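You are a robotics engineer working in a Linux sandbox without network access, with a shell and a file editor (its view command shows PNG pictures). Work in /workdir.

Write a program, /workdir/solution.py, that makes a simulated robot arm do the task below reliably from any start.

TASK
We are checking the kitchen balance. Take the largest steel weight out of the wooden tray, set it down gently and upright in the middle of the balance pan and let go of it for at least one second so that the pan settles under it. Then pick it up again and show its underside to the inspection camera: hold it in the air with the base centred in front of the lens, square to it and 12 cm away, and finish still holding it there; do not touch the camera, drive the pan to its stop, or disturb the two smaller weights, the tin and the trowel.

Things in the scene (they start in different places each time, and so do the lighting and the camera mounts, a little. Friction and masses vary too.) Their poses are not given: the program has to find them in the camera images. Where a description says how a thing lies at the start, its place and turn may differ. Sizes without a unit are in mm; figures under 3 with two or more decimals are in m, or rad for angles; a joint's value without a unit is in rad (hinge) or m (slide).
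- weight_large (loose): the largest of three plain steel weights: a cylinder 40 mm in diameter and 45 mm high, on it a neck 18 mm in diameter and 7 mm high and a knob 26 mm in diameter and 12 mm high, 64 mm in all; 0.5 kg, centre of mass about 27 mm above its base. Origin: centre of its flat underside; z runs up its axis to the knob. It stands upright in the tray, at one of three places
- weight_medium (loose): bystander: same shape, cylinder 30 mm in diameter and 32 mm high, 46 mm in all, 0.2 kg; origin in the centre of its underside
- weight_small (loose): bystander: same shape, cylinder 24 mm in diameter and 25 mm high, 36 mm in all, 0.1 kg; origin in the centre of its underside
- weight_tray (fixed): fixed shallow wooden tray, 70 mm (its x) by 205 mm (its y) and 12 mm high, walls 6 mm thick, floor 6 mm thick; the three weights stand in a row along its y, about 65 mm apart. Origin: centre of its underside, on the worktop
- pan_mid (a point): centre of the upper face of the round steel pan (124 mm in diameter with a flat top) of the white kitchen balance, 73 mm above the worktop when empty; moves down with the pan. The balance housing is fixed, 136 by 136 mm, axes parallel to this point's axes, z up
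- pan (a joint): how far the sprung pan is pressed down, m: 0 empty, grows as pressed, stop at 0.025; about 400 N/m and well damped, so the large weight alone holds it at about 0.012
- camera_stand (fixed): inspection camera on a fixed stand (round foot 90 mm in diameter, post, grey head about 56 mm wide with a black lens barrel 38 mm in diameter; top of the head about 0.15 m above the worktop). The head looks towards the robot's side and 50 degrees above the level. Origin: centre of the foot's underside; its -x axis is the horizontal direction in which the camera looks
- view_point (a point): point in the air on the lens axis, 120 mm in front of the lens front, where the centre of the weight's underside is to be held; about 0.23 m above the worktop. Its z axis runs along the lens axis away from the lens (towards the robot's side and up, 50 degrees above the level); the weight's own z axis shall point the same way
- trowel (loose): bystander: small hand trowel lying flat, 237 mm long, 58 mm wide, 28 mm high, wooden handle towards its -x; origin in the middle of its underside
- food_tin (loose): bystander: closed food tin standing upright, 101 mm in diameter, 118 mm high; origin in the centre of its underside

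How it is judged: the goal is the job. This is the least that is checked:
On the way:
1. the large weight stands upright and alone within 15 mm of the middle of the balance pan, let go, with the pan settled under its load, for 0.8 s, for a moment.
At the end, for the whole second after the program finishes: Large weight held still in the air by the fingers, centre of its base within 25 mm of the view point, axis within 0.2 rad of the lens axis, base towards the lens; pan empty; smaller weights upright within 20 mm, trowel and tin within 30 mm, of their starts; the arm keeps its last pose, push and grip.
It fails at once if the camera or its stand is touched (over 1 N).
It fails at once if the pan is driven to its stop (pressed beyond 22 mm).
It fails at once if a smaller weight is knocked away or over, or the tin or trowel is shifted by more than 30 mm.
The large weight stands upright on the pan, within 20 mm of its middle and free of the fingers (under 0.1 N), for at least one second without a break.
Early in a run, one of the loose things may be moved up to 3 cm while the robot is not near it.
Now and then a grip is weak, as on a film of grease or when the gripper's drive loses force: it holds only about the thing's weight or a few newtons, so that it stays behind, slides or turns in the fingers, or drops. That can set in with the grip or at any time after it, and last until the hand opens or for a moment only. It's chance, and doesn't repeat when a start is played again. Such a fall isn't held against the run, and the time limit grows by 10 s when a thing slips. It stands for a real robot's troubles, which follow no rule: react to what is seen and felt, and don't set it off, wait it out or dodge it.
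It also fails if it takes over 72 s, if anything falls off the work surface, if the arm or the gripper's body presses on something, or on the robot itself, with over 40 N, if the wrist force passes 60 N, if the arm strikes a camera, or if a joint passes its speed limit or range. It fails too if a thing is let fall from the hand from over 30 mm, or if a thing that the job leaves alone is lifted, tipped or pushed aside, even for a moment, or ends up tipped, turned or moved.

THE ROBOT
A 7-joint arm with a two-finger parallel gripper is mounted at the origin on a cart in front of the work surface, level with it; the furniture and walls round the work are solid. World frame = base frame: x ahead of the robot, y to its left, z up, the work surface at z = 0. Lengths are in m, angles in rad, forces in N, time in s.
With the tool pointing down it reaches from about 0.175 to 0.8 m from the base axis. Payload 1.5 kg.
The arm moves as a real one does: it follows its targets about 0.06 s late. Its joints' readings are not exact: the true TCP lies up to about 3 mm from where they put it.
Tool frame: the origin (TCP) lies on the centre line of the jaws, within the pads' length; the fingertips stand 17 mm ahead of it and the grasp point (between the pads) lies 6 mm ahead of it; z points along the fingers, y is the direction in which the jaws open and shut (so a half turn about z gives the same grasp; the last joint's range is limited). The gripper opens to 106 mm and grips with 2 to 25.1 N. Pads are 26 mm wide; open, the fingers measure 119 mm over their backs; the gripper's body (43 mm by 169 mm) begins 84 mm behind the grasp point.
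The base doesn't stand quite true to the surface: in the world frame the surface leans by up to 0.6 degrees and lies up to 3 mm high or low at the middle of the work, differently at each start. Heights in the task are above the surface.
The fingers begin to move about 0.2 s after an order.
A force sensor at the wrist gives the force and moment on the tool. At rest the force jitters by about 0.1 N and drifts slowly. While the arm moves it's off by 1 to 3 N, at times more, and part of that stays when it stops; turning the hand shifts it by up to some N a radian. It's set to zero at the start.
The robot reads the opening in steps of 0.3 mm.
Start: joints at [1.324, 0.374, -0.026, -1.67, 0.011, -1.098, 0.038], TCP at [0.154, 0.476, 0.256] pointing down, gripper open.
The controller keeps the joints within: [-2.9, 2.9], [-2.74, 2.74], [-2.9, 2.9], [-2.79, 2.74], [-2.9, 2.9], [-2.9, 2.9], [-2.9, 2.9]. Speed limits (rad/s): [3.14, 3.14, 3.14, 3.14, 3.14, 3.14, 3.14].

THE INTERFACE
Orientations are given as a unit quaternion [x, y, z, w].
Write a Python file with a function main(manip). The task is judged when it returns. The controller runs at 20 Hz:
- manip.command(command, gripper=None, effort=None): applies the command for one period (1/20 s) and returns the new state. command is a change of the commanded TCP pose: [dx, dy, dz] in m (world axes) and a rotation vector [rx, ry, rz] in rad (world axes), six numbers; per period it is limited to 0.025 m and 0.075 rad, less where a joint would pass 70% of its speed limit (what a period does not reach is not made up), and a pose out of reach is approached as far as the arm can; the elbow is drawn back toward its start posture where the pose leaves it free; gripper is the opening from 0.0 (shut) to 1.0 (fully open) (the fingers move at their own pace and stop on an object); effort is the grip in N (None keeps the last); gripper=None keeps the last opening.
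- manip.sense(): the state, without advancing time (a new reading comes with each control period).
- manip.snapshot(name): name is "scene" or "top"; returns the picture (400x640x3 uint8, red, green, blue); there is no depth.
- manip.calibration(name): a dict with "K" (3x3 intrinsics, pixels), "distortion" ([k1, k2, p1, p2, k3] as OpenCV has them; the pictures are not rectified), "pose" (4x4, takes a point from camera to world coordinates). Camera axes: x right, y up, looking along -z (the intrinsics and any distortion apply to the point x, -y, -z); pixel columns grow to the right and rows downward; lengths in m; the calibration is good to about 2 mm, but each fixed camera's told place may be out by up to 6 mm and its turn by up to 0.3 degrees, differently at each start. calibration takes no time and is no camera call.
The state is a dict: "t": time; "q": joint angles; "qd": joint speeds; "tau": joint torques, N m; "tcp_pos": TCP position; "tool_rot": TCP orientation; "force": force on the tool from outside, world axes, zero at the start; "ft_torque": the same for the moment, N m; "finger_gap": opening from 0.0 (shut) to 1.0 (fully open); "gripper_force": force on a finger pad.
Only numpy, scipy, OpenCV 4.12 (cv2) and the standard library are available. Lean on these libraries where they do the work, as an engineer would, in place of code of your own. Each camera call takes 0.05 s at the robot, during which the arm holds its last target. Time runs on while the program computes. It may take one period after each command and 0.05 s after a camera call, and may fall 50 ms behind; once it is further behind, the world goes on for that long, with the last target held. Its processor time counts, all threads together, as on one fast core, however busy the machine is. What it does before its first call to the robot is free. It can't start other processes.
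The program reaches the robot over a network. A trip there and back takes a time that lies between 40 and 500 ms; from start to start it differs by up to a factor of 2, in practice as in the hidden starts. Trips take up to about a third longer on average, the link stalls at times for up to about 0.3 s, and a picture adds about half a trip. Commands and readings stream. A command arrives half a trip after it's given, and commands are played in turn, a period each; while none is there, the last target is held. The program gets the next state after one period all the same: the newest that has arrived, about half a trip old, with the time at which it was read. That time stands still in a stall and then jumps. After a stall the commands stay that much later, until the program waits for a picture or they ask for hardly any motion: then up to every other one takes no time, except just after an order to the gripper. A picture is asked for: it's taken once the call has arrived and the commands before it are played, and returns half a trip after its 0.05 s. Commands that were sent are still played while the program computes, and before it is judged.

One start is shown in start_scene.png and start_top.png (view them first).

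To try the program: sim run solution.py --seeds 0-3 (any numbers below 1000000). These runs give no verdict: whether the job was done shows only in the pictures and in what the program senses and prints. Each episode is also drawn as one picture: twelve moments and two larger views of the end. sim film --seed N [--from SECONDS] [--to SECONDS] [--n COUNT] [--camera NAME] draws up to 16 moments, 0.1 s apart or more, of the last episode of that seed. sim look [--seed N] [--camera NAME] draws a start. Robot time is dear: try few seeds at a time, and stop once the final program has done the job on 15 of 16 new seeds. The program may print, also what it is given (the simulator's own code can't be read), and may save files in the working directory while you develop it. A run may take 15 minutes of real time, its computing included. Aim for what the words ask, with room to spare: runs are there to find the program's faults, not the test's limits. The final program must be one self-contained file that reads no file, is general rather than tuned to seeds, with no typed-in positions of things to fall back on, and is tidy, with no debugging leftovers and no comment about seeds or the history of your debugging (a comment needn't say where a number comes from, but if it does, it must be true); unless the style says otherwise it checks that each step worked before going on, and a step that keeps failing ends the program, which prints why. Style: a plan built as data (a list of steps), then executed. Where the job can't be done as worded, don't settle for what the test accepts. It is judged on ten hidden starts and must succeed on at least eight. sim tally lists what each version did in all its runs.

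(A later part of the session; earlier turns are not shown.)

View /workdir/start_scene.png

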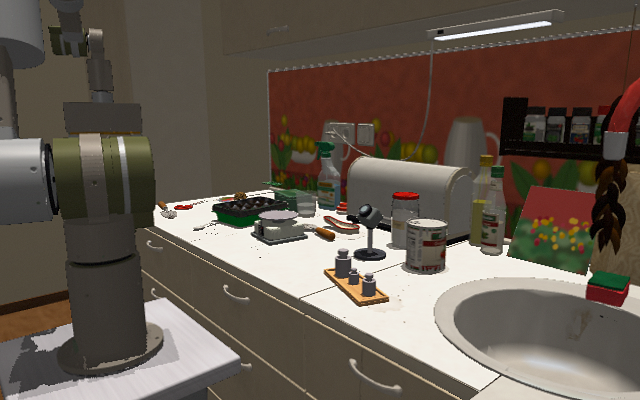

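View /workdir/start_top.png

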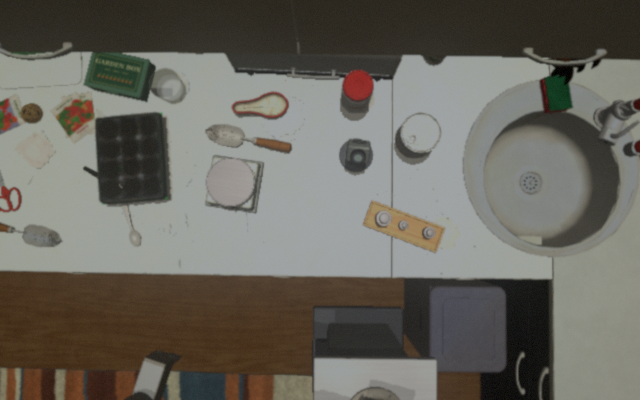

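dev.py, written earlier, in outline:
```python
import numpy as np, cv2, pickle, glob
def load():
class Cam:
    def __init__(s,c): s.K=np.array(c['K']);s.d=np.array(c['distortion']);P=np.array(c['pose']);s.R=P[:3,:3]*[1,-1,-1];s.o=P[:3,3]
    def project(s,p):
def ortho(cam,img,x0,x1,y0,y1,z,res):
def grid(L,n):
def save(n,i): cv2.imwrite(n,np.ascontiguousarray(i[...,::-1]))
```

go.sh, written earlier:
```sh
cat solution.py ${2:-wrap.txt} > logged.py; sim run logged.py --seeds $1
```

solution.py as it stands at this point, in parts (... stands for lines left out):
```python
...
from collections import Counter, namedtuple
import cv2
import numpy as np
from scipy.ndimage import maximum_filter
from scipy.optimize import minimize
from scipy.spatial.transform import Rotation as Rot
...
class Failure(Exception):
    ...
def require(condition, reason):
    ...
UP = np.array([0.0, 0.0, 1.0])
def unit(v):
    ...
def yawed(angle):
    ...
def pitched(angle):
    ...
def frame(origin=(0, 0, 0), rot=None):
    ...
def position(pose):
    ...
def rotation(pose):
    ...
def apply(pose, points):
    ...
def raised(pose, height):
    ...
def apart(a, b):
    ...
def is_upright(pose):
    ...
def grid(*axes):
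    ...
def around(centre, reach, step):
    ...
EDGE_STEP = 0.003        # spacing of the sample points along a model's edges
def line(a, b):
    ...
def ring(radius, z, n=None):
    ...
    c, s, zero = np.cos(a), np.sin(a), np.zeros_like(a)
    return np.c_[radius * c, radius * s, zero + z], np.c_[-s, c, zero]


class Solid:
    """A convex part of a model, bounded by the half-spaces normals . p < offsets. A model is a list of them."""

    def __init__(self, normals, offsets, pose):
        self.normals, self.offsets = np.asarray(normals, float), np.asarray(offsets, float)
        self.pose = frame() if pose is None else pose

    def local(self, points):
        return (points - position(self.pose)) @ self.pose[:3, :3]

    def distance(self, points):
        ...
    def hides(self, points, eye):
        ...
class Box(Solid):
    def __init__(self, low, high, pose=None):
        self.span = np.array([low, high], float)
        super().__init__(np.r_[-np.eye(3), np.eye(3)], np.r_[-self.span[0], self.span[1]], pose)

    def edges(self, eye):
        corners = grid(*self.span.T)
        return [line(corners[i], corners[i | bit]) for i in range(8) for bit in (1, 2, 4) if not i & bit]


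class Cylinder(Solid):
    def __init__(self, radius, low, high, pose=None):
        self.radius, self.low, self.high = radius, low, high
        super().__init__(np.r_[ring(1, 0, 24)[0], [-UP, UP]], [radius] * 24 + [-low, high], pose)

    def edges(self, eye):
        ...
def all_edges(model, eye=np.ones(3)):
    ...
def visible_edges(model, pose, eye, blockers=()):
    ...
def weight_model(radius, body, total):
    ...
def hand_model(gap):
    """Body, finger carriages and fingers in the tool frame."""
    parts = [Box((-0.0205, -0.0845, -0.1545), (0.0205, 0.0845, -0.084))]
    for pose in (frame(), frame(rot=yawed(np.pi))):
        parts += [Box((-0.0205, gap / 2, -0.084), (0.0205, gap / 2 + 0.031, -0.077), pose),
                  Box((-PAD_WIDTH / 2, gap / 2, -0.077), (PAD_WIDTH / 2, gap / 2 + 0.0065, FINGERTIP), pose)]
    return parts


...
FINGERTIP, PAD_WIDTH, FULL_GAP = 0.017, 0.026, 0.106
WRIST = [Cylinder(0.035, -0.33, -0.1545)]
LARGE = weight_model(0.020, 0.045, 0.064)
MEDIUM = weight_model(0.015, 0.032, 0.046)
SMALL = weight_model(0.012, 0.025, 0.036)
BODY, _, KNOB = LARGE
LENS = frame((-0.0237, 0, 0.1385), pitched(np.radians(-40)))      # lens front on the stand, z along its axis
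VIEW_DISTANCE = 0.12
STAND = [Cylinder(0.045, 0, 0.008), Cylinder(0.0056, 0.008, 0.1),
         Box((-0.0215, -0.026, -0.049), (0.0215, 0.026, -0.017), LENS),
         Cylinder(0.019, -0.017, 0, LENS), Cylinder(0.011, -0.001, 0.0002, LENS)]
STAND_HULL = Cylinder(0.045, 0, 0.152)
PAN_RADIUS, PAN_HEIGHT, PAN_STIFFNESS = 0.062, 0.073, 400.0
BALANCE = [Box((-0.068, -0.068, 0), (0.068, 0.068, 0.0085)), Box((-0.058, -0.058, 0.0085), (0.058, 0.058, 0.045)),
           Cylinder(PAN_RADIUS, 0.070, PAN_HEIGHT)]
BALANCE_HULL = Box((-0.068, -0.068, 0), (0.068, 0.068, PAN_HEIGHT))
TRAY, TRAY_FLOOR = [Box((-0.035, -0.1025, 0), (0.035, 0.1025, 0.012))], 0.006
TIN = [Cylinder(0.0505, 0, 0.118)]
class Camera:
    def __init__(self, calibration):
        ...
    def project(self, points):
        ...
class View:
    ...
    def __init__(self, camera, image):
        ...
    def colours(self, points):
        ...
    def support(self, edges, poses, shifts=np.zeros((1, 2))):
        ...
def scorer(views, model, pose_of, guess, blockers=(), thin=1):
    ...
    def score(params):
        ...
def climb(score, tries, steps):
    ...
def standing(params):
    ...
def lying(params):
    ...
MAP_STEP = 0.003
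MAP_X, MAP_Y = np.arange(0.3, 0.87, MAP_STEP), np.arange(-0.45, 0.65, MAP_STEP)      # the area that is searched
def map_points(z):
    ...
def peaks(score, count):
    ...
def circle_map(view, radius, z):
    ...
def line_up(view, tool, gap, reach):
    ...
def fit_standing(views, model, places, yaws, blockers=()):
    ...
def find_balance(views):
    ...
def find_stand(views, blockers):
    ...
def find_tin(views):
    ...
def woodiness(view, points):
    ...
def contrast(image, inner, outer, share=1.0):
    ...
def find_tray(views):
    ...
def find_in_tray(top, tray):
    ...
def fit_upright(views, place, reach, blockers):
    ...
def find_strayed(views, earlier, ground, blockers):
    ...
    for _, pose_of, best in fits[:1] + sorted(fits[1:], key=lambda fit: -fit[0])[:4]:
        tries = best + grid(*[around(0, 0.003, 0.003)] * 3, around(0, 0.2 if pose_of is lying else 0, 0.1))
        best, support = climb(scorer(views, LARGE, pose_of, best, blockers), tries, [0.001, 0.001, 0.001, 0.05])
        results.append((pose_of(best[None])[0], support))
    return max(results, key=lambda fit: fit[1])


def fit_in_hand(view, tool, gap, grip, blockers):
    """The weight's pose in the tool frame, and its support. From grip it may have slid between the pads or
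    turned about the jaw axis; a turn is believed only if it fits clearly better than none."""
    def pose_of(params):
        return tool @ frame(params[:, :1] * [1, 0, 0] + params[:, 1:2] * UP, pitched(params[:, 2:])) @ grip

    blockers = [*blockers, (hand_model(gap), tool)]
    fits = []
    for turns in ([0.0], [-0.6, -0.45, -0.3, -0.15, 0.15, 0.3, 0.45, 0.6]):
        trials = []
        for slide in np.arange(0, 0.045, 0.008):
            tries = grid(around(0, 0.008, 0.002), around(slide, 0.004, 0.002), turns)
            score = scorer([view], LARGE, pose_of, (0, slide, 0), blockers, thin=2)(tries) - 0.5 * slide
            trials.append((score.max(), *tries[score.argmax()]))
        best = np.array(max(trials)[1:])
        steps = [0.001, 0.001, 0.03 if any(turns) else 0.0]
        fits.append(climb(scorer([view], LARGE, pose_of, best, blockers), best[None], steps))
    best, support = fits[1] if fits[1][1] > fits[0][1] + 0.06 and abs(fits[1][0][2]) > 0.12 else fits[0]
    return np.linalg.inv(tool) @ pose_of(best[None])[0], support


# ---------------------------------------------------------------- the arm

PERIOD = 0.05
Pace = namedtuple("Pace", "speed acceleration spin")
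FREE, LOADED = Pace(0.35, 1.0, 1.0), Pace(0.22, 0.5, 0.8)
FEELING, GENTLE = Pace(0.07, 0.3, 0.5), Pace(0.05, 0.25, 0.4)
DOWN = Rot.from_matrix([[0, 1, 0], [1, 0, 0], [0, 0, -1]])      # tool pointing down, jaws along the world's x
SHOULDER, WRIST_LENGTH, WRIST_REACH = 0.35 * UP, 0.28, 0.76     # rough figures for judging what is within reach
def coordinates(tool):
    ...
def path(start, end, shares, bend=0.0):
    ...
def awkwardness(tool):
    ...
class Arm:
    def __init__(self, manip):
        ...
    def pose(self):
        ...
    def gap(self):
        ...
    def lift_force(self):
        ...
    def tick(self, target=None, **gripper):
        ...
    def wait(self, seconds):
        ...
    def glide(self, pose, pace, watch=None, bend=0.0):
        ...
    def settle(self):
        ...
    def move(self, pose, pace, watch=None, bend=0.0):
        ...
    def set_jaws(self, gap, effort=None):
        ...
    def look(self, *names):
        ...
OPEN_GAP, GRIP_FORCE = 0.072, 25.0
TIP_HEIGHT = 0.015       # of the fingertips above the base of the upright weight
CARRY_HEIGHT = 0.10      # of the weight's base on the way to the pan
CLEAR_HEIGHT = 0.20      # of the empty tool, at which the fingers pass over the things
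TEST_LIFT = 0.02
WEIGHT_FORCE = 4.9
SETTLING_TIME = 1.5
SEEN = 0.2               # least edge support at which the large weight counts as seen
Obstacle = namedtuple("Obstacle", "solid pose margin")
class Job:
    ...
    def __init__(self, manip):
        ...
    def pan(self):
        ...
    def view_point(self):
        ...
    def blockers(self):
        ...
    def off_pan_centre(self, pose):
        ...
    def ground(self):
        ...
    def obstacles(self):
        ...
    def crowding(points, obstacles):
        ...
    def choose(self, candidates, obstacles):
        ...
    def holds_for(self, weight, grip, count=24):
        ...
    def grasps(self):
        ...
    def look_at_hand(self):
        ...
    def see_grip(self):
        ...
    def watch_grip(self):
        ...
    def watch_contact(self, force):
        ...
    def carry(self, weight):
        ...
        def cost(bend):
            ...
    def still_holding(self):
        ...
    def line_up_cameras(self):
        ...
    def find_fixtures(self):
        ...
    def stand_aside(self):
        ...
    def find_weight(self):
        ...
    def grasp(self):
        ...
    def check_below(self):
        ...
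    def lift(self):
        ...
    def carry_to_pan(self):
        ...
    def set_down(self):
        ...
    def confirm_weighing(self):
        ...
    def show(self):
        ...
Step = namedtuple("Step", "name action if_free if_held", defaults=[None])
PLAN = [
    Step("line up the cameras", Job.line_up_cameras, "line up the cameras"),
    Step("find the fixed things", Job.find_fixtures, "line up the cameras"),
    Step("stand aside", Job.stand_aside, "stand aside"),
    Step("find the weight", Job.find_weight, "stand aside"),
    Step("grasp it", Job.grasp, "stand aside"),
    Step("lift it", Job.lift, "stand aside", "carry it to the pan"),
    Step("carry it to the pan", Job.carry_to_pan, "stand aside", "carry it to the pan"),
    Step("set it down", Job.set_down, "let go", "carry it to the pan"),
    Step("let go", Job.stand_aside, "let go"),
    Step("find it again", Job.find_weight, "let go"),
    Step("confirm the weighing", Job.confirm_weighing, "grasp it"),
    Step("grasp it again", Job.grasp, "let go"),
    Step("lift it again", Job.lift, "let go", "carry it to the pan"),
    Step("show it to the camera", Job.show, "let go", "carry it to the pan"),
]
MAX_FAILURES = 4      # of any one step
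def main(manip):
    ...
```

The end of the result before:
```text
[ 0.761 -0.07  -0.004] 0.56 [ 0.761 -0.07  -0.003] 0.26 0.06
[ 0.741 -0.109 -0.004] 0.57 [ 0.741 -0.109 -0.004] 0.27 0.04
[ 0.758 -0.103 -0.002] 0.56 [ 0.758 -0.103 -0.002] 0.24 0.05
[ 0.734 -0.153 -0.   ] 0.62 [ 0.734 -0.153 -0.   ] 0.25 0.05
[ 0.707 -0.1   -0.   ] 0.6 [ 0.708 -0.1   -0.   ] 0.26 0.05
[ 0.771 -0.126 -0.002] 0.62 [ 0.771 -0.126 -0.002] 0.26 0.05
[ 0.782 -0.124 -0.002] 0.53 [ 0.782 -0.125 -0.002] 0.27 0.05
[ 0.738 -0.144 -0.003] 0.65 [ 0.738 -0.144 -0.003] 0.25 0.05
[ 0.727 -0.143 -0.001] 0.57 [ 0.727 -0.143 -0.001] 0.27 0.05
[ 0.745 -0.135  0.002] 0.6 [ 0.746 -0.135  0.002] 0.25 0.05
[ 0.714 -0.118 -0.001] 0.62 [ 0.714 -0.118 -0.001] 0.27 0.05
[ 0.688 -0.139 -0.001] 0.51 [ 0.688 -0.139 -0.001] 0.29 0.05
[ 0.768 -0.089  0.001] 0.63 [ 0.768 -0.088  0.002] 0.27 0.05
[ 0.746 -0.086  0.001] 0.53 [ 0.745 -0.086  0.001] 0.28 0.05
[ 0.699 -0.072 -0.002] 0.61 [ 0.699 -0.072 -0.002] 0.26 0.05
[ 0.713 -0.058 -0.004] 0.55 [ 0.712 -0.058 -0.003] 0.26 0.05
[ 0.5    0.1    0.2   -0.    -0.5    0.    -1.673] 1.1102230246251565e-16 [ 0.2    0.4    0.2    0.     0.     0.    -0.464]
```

```bash
cd /workdir; bash go.sh 0,2,3,11 2>&1 || true
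```

```text
seed 0: ran (43.04 s, 1.23 s of it while the program computed)
  peaks (forces smoothed over 0.04 s; joint_speed as a share of its limit): {'wrist_N': 5.85, 'joint_speed': 0.33}
  printed:
    log 15862
    0.0 line up the cameras
       shift [-1.43 -1.52]
       shift [ 0.9  -3.41]
    4.9 find the fixed things
       fixtures [ 0.4745 -0.0129 -0.0006] [ 0.6879  0.1277 -0.0049] [ 0.5537  0.2866 -0.0029] [ 0.737  -0.1109 -0.0077] 0.55
    4.9 stand aside
    7.5 find the weight
       weight [0.5486 0.2913 0.0019] 0.97 0.35 tin [ 0.737 -0.111 -0.008]
    7.8 grasp it
       below 0.2 0.26 0.0061 [ 0.79 -2.49]
    10.3 s: 'grasp it' failed: the weight has been moved
    10.5 stand aside
    12.8 find the weight
       weight [0.5485 0.291  0.005 ] 0.97 0.36 tin [ 0.737 -0.111 -0.005]
    13.1 grasp it
       below 0.25 0.26 0.0026 [ 0.91 -2.65]
       gap 0.0396 25.0 [ 0.55  0.29  0.04  0.    0.    0.   -1.26]
    18.3 lift it
       grip [-0.0019 -0.      0.0325] [0.002 0.   ] 0.22 [ 0.98 -3.1 ]
       load 4.86 25.0
    19.7 carry it to the pan
       bend -0.06 0.39
       grip [ 0.0006 -0.      0.0333] [0.0026 0.    ] 0.3 [ 1.05 -3.19]
    23.8 set it down
       down -0.0038 4.87
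       down 0.0067 1.94
       down 0.0116 0.21
    27.1 let go
    30.0 find it again
       near [ 0.477  -0.0117  0.0573] 0.35 strayed [ 0.4722 -0.0175  0.0593] [0. 0. 1.] 0.36
    30.6 confirm the weighing
       on pan [ 0.0025  0.0012 -0.0151]
    30.9 grasp it again
       below 0.17 0.2 0.0031 [ 1.46 -3.51]
       gap 0.0396 25.0 [ 0.48 -0.01  0.09  0.    0.    0.   -1.51]
    35.7 lift it again
       grip [-0.0004  0.      0.0327] [0.0009 0.    ] 0.16 [ 1.36 -2.8 ]
       load 5.33 25.0
    36.9 show it to the camera
       bend 0.0 0.0
       grip [ 0.0016 -0.      0.0386] [0.0062 0.    ] 0.17 [ 0.86 -3.28]
       grip [ 0.0026 -0.      0.0382] [0.001 0.   ] 0.17 [ 0.87 -3.22]
       shown 0.0064 0.0 [ 0.94  0.53 -0.66 -1.93 -0.14 -0.15 -0.9 ] 25.0
       bend 0.0 0.0
       grip [0.003  0.     0.0372] [0.0011 0.    ] 0.19 [ 0.93 -3.39]
       grip [ 0.0009 -0.      0.037 ] [0.0021 0.    ] 0.15 [ 0.83 -2.94]
       shown 0.0022 0.001 [ 0.96  0.52 -0.68 -1.94 -0.11 -0.16 -0.93] 25.0
    41.7 s: the weight has been weighed and is held in front of the lens.
seed 2: ran (37.75 s, 1.23 s of it while the program computed)
  peaks (forces smoothed over 0.04 s; joint_speed as a share of its limit): {'wrist_N': 6.47, 'joint_speed': 0.27}
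  printed:
    log 47685
    0.0 line up the cameras
       shift [-1.61 -1.66]
       shift [-2.47 -1.59]
    5.0 find the fixed things
       fixtures [ 0.5929 -0.0243 -0.0029] [ 0.6257  0.22   -0.0046] [ 0.5452  0.3997 -0.0025] [ 0.757  -0.0735 -0.0079] 0.55
    5.0 stand aside
    8.0 find the weight
       weight [0.5491 0.4032 0.0031] 0.95 0.29 tin [ 0.757 -0.073 -0.008]
    8.3 grasp it
       below 0.29 0.3 -0.0022 [-2.28 -2.27]
       gap 0.0396 25.0 [ 0.55  0.4   0.03  0.    0.    0.   -0.62]
    13.3 lift it
       grip [0.0016 0.     0.0304] [0.0023 0.    ] 0.22 [-2.39 -2.02]
       load 4.9 25.0
    14.5 carry it to the pan
       bend -0.06 2.54
       grip [-0.001   0.      0.0305] [0.0027 0.    ] 0.32 [-1.73 -2.01]
    19.7 set it down
       down -0.0039 4.8
       down 0.0069 3.12
       down 0.0146 0.17
    22.8 let go
    25.7 find it again
       near [ 0.5947 -0.0223  0.0535] 0.33 strayed [ 0.5936 -0.0217  0.0527] [0. 0. 1.] 0.34
    26.0 confirm the weighing
       on pan [ 0.0018  0.002  -0.0166]
    26.4 grasp it again
       below 0.35 0.35 -0.0006 [-1.89 -2.08]
       gap 0.0396 25.0 [ 0.59 -0.02  0.08  0.    0.    0.   -1.92]
    31.3 lift it again
       grip [0.0004 0.     0.0285] [0.0036 0.    ] 0.28 [-1.87 -2.1 ]
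       load 5.19 25.0
    32.5 show it to the camera
       bend 0.0 0.0
       grip [-0.0011  0.      0.0291] [0.0016 0.    ] 0.32 [-2.24 -1.28]
       grip [-0.0011  0.      0.0291] [0.0001 0.    ] 0.34 [-2.25 -1.28]
       shown 0.002 0.001 [ 0.68  0.28 -0.3  -2.1   0.1  -0.08 -1.56] 25.0
    36.4 s: the weight has been weighed and is held in front of the lens.
seed 3: ran (44.35 s, 2.17 s of it while the program computed)
  peaks (forces smoothed over 0.04 s; joint_speed as a share of its limit): {'wrist_N': 5.9, 'joint_speed': 0.32}
  printed:
    log 79556
    0.0 line up the cameras
       shift [1.25 0.18]
       shift [-2.04 -0.59]
    4.9 find the fixed things
       fixtures [ 0.5593  0.3166 -0.0026] [ 0.688   0.1105 -0.0057] [ 0.5446 -0.0027 -0.0067] [ 0.735  -0.1514 -0.0058] 0.63
    4.9 stand aside
    7.1 find the weight
       weight [ 0.5658  0.0582 -0.0026] 0.99 0.36 tin [ 0.735 -0.151 -0.006]
    7.5 grasp it
       below 0.19 0.18 -0.0014 [-1.38 -1.08]
       gap 0.0396 25.0 [ 0.57  0.06  0.03  0.    0.    0.   -1.08]
    12.6 lift it
       grip [0.0076 0.     0.0302] [0.0078 0.    ] 0.15 [-0.74 -0.56]
       load 5.18 25.0
    13.8 carry it to the pan
       bend 0.0 0.07
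       grip [0.0153 0.     0.0271] [0.0084 0.    ] 0.19 [-1.45 -0.38]
    17.2 set it down
       down -0.0035 5.21
       down 0.0069 2.86
       down 0.0139 0.41
    20.7 let go
    23.8 find it again
       near [0.5611 0.3025 0.0545] 0.4 strayed [0.5612 0.3022 0.0546] [0. 0. 1.] 0.4
    24.1 confirm the weighing
    24.1 s: 'confirm the weighing' failed: the weight does not stand in the middle of the pan
    24.5 grasp it
       below 0.14 0.2 0.0018 [-1.24 -0.72]
    26.7 s: 'grasp it' failed: the weight has been moved
    26.9 stand aside
    29.1 find the weight
       near [0.5576 0.2998 0.0545] 0.41 strayed [0.5575 0.3    0.0544] [0. 0. 1.] 0.41
    29.5 grasp it
       below 0.13 0.19 0.002 [-1.72 -0.96]
    32.1 s: 'grasp it' failed: the weight has been moved
    32.2 stand aside
    34.5 find the weight
       near [0.558  0.2977 0.0539] 0.42 strayed [0.5574 0.2962 0.0545] [0. 0. 1.] 0.42
    34.9 grasp it
       below 0.12 0.2 0.0028 [-1.3 -0.3]
    37.5 s: 'grasp it' failed: the weight has been moved
    37.6 stand aside
    39.9 find the weight
       near [0.5575 0.2993 0.0558] 0.41 strayed [0.5571 0.2984 0.056 ] [0. 0. 1.] 0.41
    40.2 grasp it
       below 0.12 0.19 0.0023 [-1.35 -0.62]
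    43.0 s: 'grasp it' failed: the weight has been moved
    Giving up: 'grasp it' has failed 4 times.
seed 11: ran (36.36 s, 1.18 s of it while the program computed)
  peaks (forces smoothed over 0.04 s; joint_speed as a share of its limit): {'wrist_N': 5.8, 'joint_speed': 0.25}
  printed:
    log 29848
    0.0 line up the cameras
       shift [-0.48  3.84]
       shift [-2.5   0.43]
    5.1 find the fixed things
       fixtures [ 0.5115 -0.0818 -0.0035] [ 0.6842  0.0194 -0.0057] [ 0.481   0.4261 -0.0076] [ 0.698  -0.1415 -0.0069] 0.52
    5.1 stand aside
    8.2 find the weight
       weight [ 0.4855  0.3697 -0.001 ] 0.97 0.32 tin [ 0.698 -0.141 -0.007]
    8.5 grasp it
       below 0.29 0.31 0.0038 [-1.93  1.63]
       gap 0.0396 25.0 [ 0.49  0.37  0.03  0.    0.    0.   -0.92]
    13.4 lift it
       grip [0.0026 0.     0.0356] [0.0044 0.    ] 0.21 [-2.19 -0.17]
       load 4.87 25.0
    14.6 carry it to the pan
       bend 0.0 0.11
       grip [-0.0009  0.      0.0344] [0.0037 0.    ] 0.31 [-1.89 -0.27]
    19.1 set it down
       down -0.004 5.03
       down 0.0069 2.38
       down 0.0128 0.05
    22.2 let go
    25.1 find it again
       near [ 0.5173 -0.0788  0.0525] 0.29 strayed [ 0.5168 -0.0792  0.0524] [0. 0. 1.] 0.29
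    25.4 confirm the weighing
       on pan [ 0.0058  0.003  -0.017 ]
    25.8 grasp it again
       below 0.33 0.33 -0.0004 [-1.49 -0.31]
       gap 0.0396 25.0 [ 0.52 -0.08  0.08  0.    0.    0.   -1.78]
    30.7 lift it again
       grip [-0.0031  0.      0.0283] [0.0048 0.    ] 0.26 [-1.65 -0.24]
       load 5.19 25.0
    31.9 show it to the camera
       bend 0.0 0.0
       grip [-0.0008  0.      0.0303] [0.003 0.   ] 0.19 [-2.39 -0.02]
       grip [-0.0022  0.      0.0306] [0.0014 0.    ] 0.19 [-2.2  -0.01]
       shown 0.0025 0.001 [ 0.17  0.27 -0.11 -2.08  0.16 -0.1  -1.71] 25.0
    35.0 s: the weight has been weighed and is held in front of the lens.
seed 0 drawn, picture: /workdir/pics/film_23_0.png
seed 2 drawn, picture: /workdir/pics/film_23_2.png
seed 3 drawn, picture: /workdir/pics/film_23_3.png
seed 11 drawn, picture: /workdir/pics/film_23_11.png
4 run
```

```bash
cd /workdir; cat > t6.py <<'E'
import dev,pickle,sys
from solution import *
I=[]
for tag,ks in (('79556',[6,7,8,11]),('15862',[6,11,14,15]),('15862',[16,17,9,10]),('29848',[6,7,12,13])):
    d=pickle.load(open(f'data/r_{tag}.pkl','rb'))
    C={n:Camera(c) for n,c in d['cal'].items()}
    V=[(View(C[n],im),frame(s['tcp_pos'],Rot.from_quat(s['tool_rot'])),s['finger_gap']*.106) for n,im,s in d['shots']]
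    line_up(*V[2],8);line_up(*V[3],8)
    for k in ks:
        v,T,g=V[k]
        u,w=v.camera.project((position(T)+T[:3,2]*(0.03 if g>.05 else 0))[None]);u,w=int(u[0]),int(w[0])
        I.append(cv2.resize(np.clip(v.image[w-30:w+30,u-30:u+30]*1.4,0,255).astype(np.uint8),None,fx=8,fy=8,interpolation=cv2.INTER_NEAREST))
dev.save('a.png',dev.grid(I,4))
E
python3 t6.py
```

View /workdir/a.png

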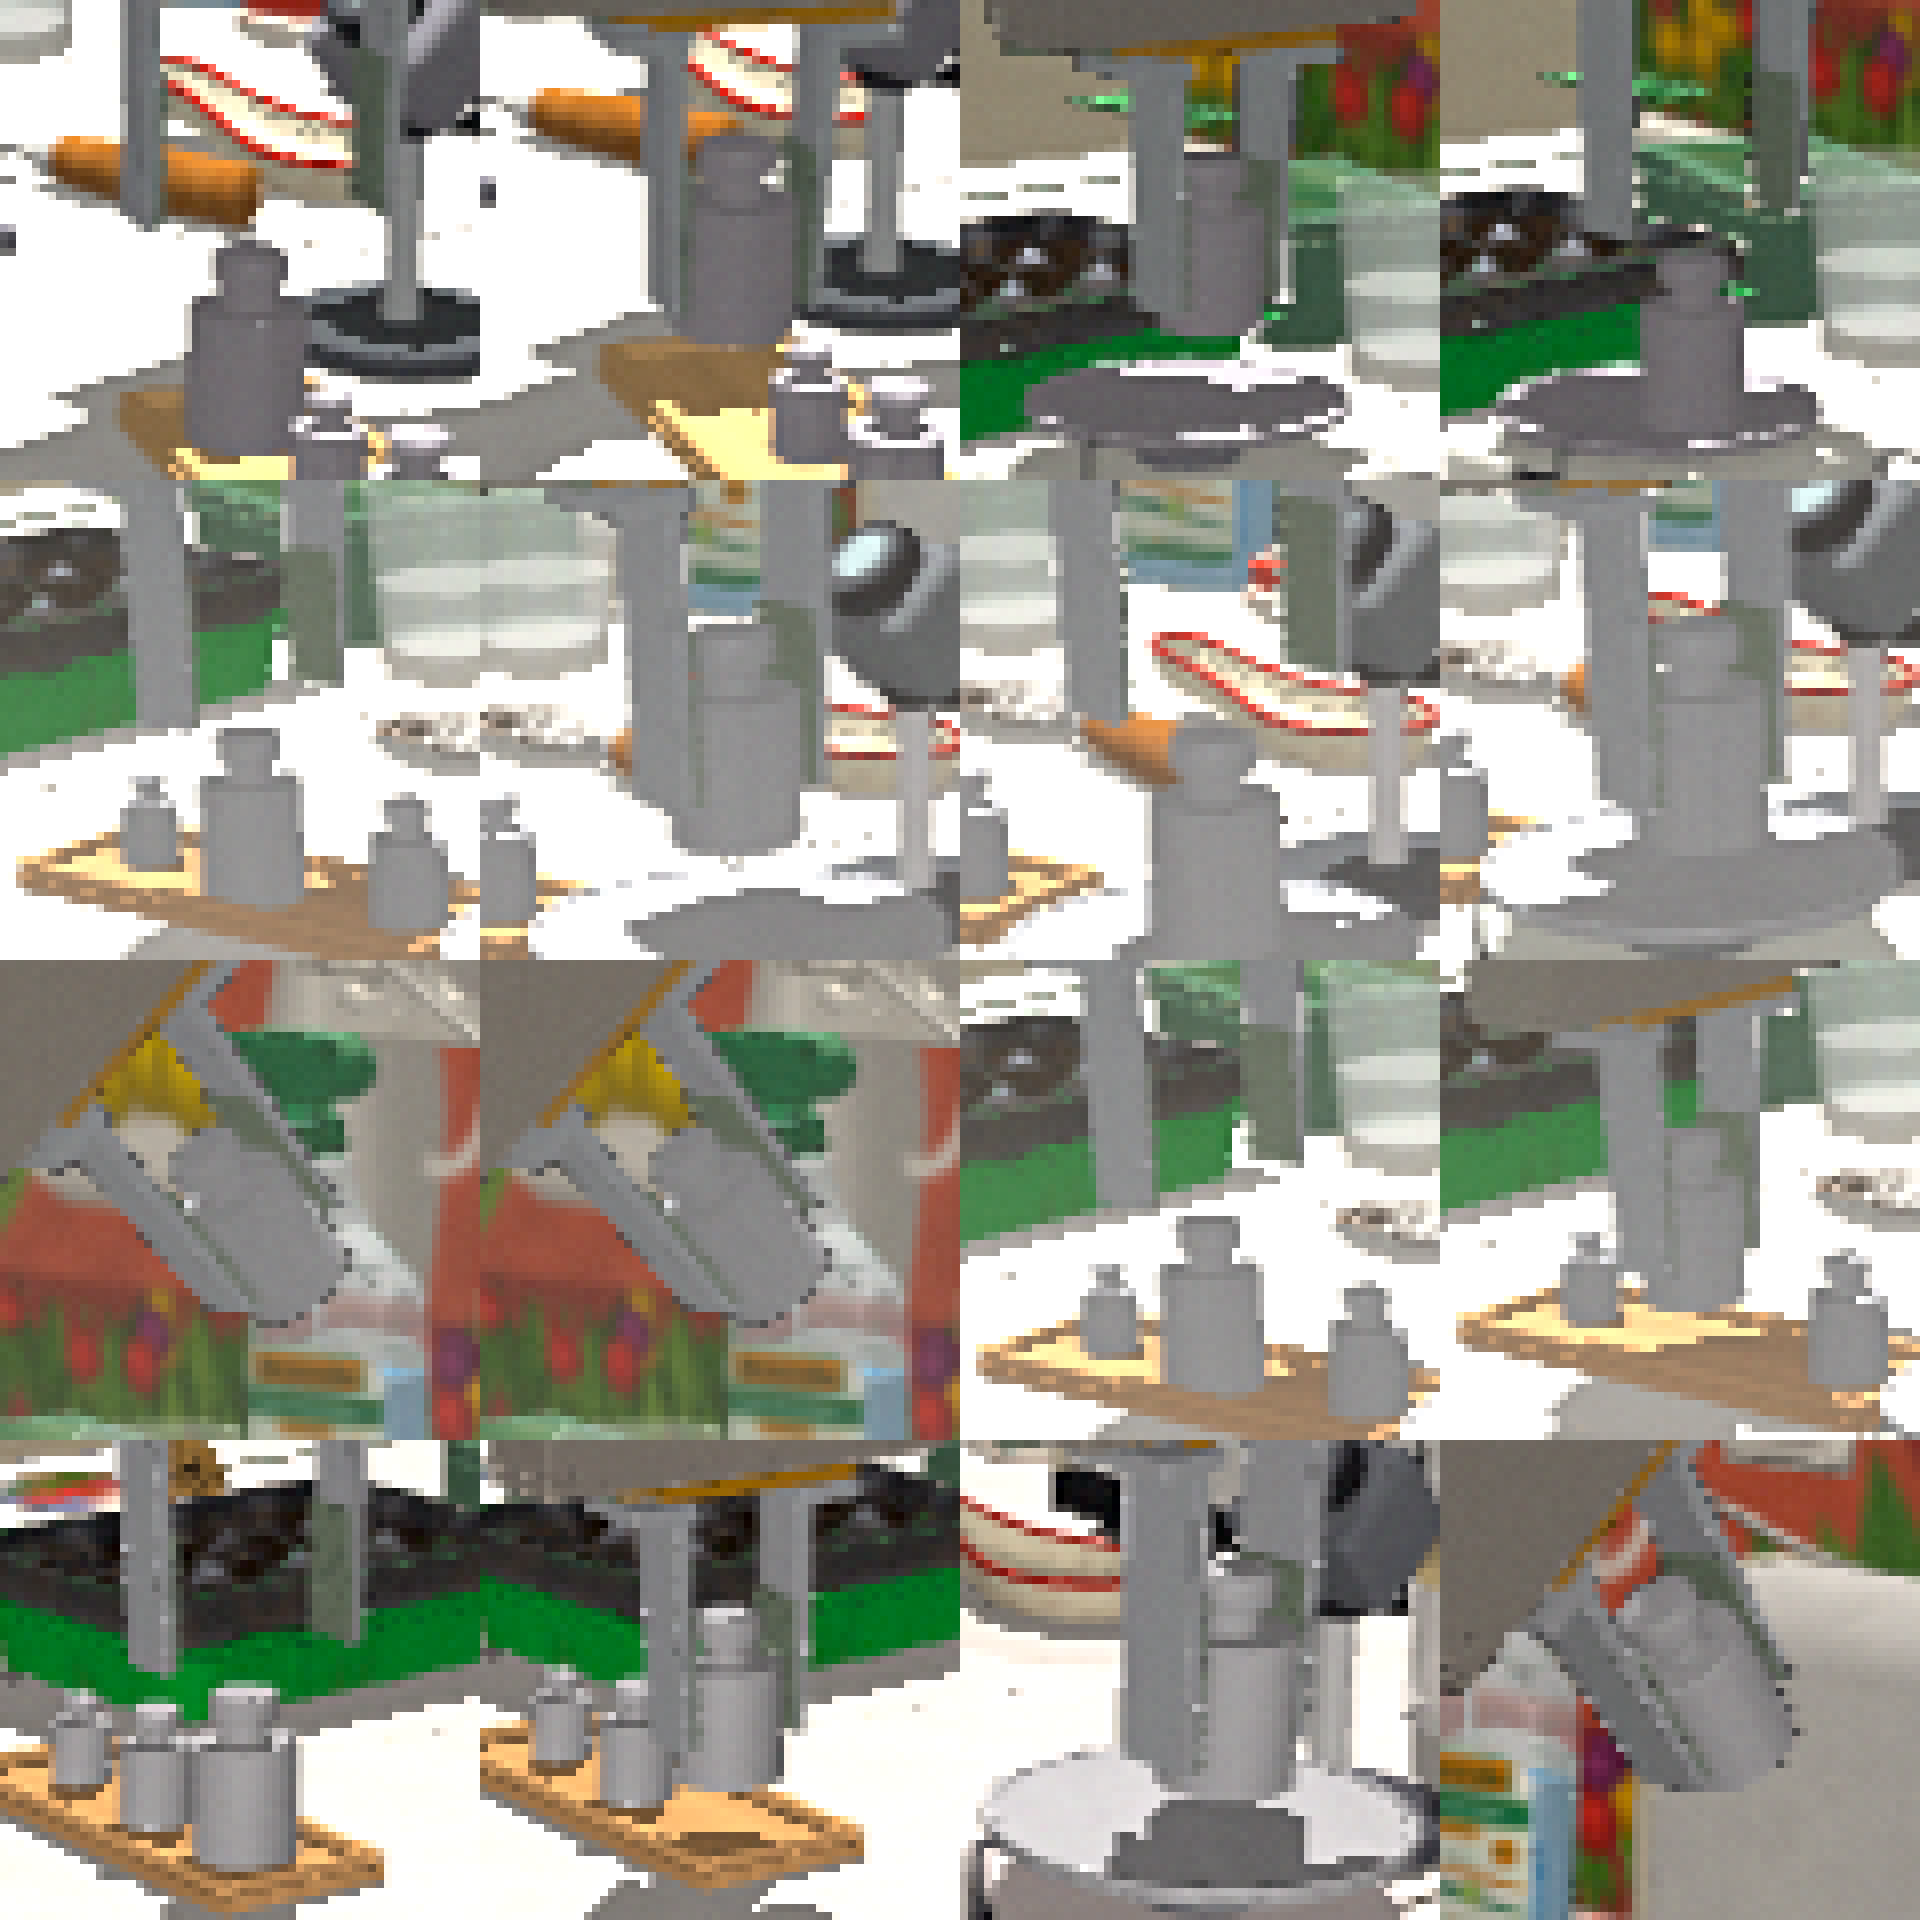

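```bash
cd /workdir; python3 - <<'E'
s=open('solution.py').read()
s=s.replace("-0.1545","-0.1575").replace("0.0845, -0.084))","0.0845, -0.087))").replace("gap / 2, -0.084)","gap / 2, -0.087)").replace("-0.077)","-0.080)")
a=s.index("def fit_in_hand");b=s.index("# ---------------------------------------------------------------- the arm")
s=s[:a]+'''def silhouette(view, things):
    """Mask of the pixels that (model, pose) pairs cover."""
    mask = np.zeros(view.image.shape[:2], np.uint8)
    for model, pose in things:
        for solid in model:
            pixels = np.transpose(view.camera.project(apply(pose @ solid.pose, solid.corners)))
            cv2.fillConvexPoly(mask, cv2.convexHull(np.int32(pixels * 16)), 1, shift=4)
    return mask > 0


def steel_evidence(view, empty, things):
    """Per pixel, whether the weight could be there: negative where the picture is coloured or still shows the
    empty background, slightly positive where it has turned grey, zero where the things make it unknowable."""
    image = view.image / np.median(view.colours(map_points(0.0)[::4, ::4]), axis=(0, 1))
    coloured = np.ptp(image, axis=2) > 0.2 * image.max(2) + 0.02
    unchanged = np.abs(view.image - empty.image).max(2) < 8
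    evidence = np.where(coloured | unchanged, -1.0, 0.3)
    evidence[cv2.dilate(silhouette(view, things).view(np.uint8), np.ones((2, 2))) > 0] = 0
    return evidence


def fit_in_hand(view, empty, tool, gap, grip, blockers):
    """The weight's pose in the tool frame. From grip it may have slid along the fingers or turned about the jaw
    axis; a change is believed only as far as it fits the picture clearly better."""
    things = [*blockers, (hand_model(gap), tool)]
    evidence = steel_evidence(view, empty, things)
    area = silhouette(view, [(LARGE, tool @ grip)]).sum()

    def pose_of(params):
        return tool @ frame(params[:, :1] * UP, pitched(params[:, 1:])) @ grip

    trials = []
    for slide in np.arange(-0.002, 0.046, 0.006):
        tries = grid(around(slide, 0.002, 0.002), [0, -0.25, 0.25, -0.5, 0.5])
        edges = scorer([view], LARGE, pose_of, (slide, 0), things)(tries)
        region = [evidence[silhouette(view, [(LARGE, pose)])].sum() / area for pose in pose_of(tries)]
        score = edges + 0.5 * np.array(region) - 0.07 * (tries[:, 1] != 0) - np.minimum(5 * np.abs(tries[:, 0]), 0.03)
        trials += [(value, *params) for value, params in zip(score, tries)]
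    fit_in_hand.trials = np.array(trials) #DBG
    return np.linalg.inv(tool) @ pose_of(np.array([max(trials)[1:]]))[0]


'''+s[b:]
s=s.replace('''    def __init__(self, normals, offsets, pose):
        self.normals, self.offsets = np.asarray(normals, float), np.asarray(offsets, float)
''','''    def __init__(self, corners, normals, offsets, pose):
        self.corners, self.normals, self.offsets = corners, normals, np.asarray(offsets)
''').replace("super().__init__(np.r_[-np.eye(3)","super().__init__(grid(*self.span.T), np.r_[-np.eye(3)").replace('''        corners = grid(*self.span.T)
        return [line(corners[i], corners[i | bit])''','''        return [line(self.corners[i], self.corners[i | bit])''').replace('''        super().__init__(np.r_[ring(1, 0, 24)[0], [-UP, UP]]''','''        corners = np.r_[ring(radius, low, 24)[0], ring(radius, high, 24)[0]]
        super().__init__(corners, np.r_[ring(1, 0, 24)[0], [-UP, UP]]''')
open('solution.py','w').write(s)
E
cat > t7.py <<'E'
import dev,pickle,sys,glob,time
from solution import *
np.set_printoptions(precision=4,suppress=True,linewidth=220)
for f in sorted(glob.glob('data/r_*')):
    d=pickle.load(open(f,'rb'))
    C={n:Camera(c) for n,c in d['cal'].items()}
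    V=[(View(C[n],im),frame(s['tcp_pos'],Rot.from_quat(s['tool_rot'])),s['finger_gap']*.106) for n,im,s in d['shots']]
    line_up(*V[2],8);line_up(*V[3],8);ref=[V[0][0],V[1][0]]
    b=find_balance(ref)[0];tr=find_tray(ref)[0];st=find_stand(ref,[])[0];w=find_in_tray(V[4][0],tr)[0];w0=find_in_tray(V[0][0],tr)[0]
    bl=[(STAND,st),(MEDIUM,w[1]),(SMALL,w[2])]
    print(f,C['top'].shift.round(2),C['scene'].shift.round(2),'z',np.array([p[2,3] for p in(b,tr,st,fit_upright([V[4][0],V[5][0]],position(w[0]),.002,bl)[0])]),'moved',[round(apart(x,y)[0],3) for x,y in zip(w,w0)])
    for k,(v,T,g) in enumerate(V):
        if v.camera is C['scene'] and abs(g-.04)<.003:
            o=[]
            for z in(.030,.020,.010):
                t=time.process_time();G=fit_in_hand(v,ref[1],T,g,frame((0,0,z),DOWN),bl);tt=time.process_time()-t
                o+=[G[2,3],G[0,2]]
                if z==.03:
                    R=fit_in_hand.trials;m=R[:,0].max();bs=R[R[:,0].argmax()]
                    o+=[round(m,2),round(m-R[(np.abs(R[:,1]-bs[1])>.007)][:,0].max(),2),round(m-R[R[:,2]!=0][:,0].max(),2)]
            print('  ',k,position(T).round(2),np.array(o),round(tt,2))
E
python3 t7.py
```

```text
data/r_15862.pkl [-1.43 -2.18] [ 1.42 -2.45] z [ 0.0019  0.0006 -0.0018  0.0051] moved [np.float64(0.0), np.float64(0.0), np.float64(0.0)]
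   10 [0.55 0.29 0.06] [0.03 0.   0.13 0.2  0.05 0.03 0.   0.01 0.  ] 0.09
   11 [ 0.48 -0.01  0.13] [ 0.03  -0.     0.34   0.21   0.14   0.032 -0.     0.032 -0.   ] 0.09
   15 [ 0.48 -0.01  0.11] [0.032 0.    0.22  0.1   0.13  0.032 0.    0.01  0.   ] 0.08
   16 [0.57 0.14 0.25] [0.034 0.    0.19  0.13  0.1   0.034 0.    0.034 0.   ] 0.08
   17 [0.57 0.14 0.25] [ 0.034 -0.     0.19   0.13   0.09   0.034 -0.     0.034 -0.   ] 0.09
   18 [0.56 0.14 0.25] [ 0.032 -0.     0.22   0.16   0.09   0.032 -0.     0.032 -0.   ] 0.09
   19 [0.56 0.14 0.25] [ 0.034 -0.     0.19   0.1    0.09   0.034 -0.     0.034 -0.   ] 0.09
data/r_29848.pkl [-0.52  3.43] [-1.86  1.3 ] z [-0.0011 -0.005  -0.0038  0.002 ] moved [np.float64(0.0), np.float64(0.0), np.float64(0.0)]
   7 [0.49 0.37 0.05] [0.03 0.   0.13 0.24 0.1  0.03 0.   0.03 0.  ] 0.09
   8 [ 0.51 -0.08  0.13] [0.032 0.    0.34  0.25  0.25  0.032 0.    0.032 0.   ] 0.09
   12 [ 0.52 -0.08  0.1 ] [ 0.026 -0.     0.19   0.14   0.14   0.024 -0.     0.026 -0.   ] 0.09
   13 [0.57 0.02 0.25] [0.028 0.    0.17  0.19  0.07  0.024 0.    0.026 0.   ] 0.09
   14 [0.57 0.02 0.25] [0.028 0.    0.16  0.17  0.07  0.028 0.    0.026 0.   ] 0.09
data/r_31685.pkl [-4.27  1.78] [ 0.69 -0.43] z [ 0.0003 -0.0007 -0.0025  0.0059] moved [np.float64(0.0), np.float64(0.0), np.float64(0.0)]
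   7 [0.54 0.38 0.12] [ 0.026 -0.     0.24   0.25   0.08   0.022 -0.     0.022 -0.   ] 0.1
   11 [0.59 0.2  0.24] [0.026 0.    0.36  0.26  0.18  0.026 0.    0.026 0.   ] 0.08
   12 [0.59 0.2  0.24] [0.026 0.    0.36  0.24  0.17  0.026 0.    0.026 0.   ] 0.09
   14 [0.59 0.2  0.24] [ 0.026 -0.     0.38   0.27   0.19   0.026 -0.     0.026 -0.   ] 0.1
data/r_47685.pkl [-1.63 -2.26] [-1.88 -0.56] z [ 0.      0.0013 -0.001   0.0068] moved [np.float64(0.0), np.float64(0.0), np.float64(0.0)]
   7 [0.55 0.4  0.05] [0.026 0.    0.19  0.24  0.14  0.026 0.    0.026 0.   ] 0.1
   8 [ 0.59 -0.03  0.13] [ 0.026 -0.     0.3    0.16   0.19   0.026 -0.     0.026 -0.   ] 0.09
   12 [ 0.59 -0.02  0.11] [ 0.026 -0.     0.27   0.13   0.11   0.026 -0.     0.026 -0.   ] 0.09
   13 [0.51 0.18 0.25] [ 0.026 -0.     0.33   0.3    0.16   0.026 -0.     0.026 -0.   ] 0.09
   14 [0.51 0.18 0.25] [0.026 0.    0.33  0.29  0.16  0.026 0.    0.026 0.   ] 0.1
data/r_79556.pkl [ 1.23 -0.56] [-1.55  0.47] z [-0.0024 -0.0035 -0.0023  0.0007] moved [np.float64(0.0), np.float64(0.0), np.float64(0.0)]
   7 [0.57 0.06 0.05] [ 0.026   0.     -0.      0.17    0.04    0.02    0.      0.0077  0.2474] 0.09
   8 [0.56 0.31 0.13] [ 0.026 -0.     0.14   0.14   0.05   0.022 -0.     0.006 -0.   ] 0.1
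```

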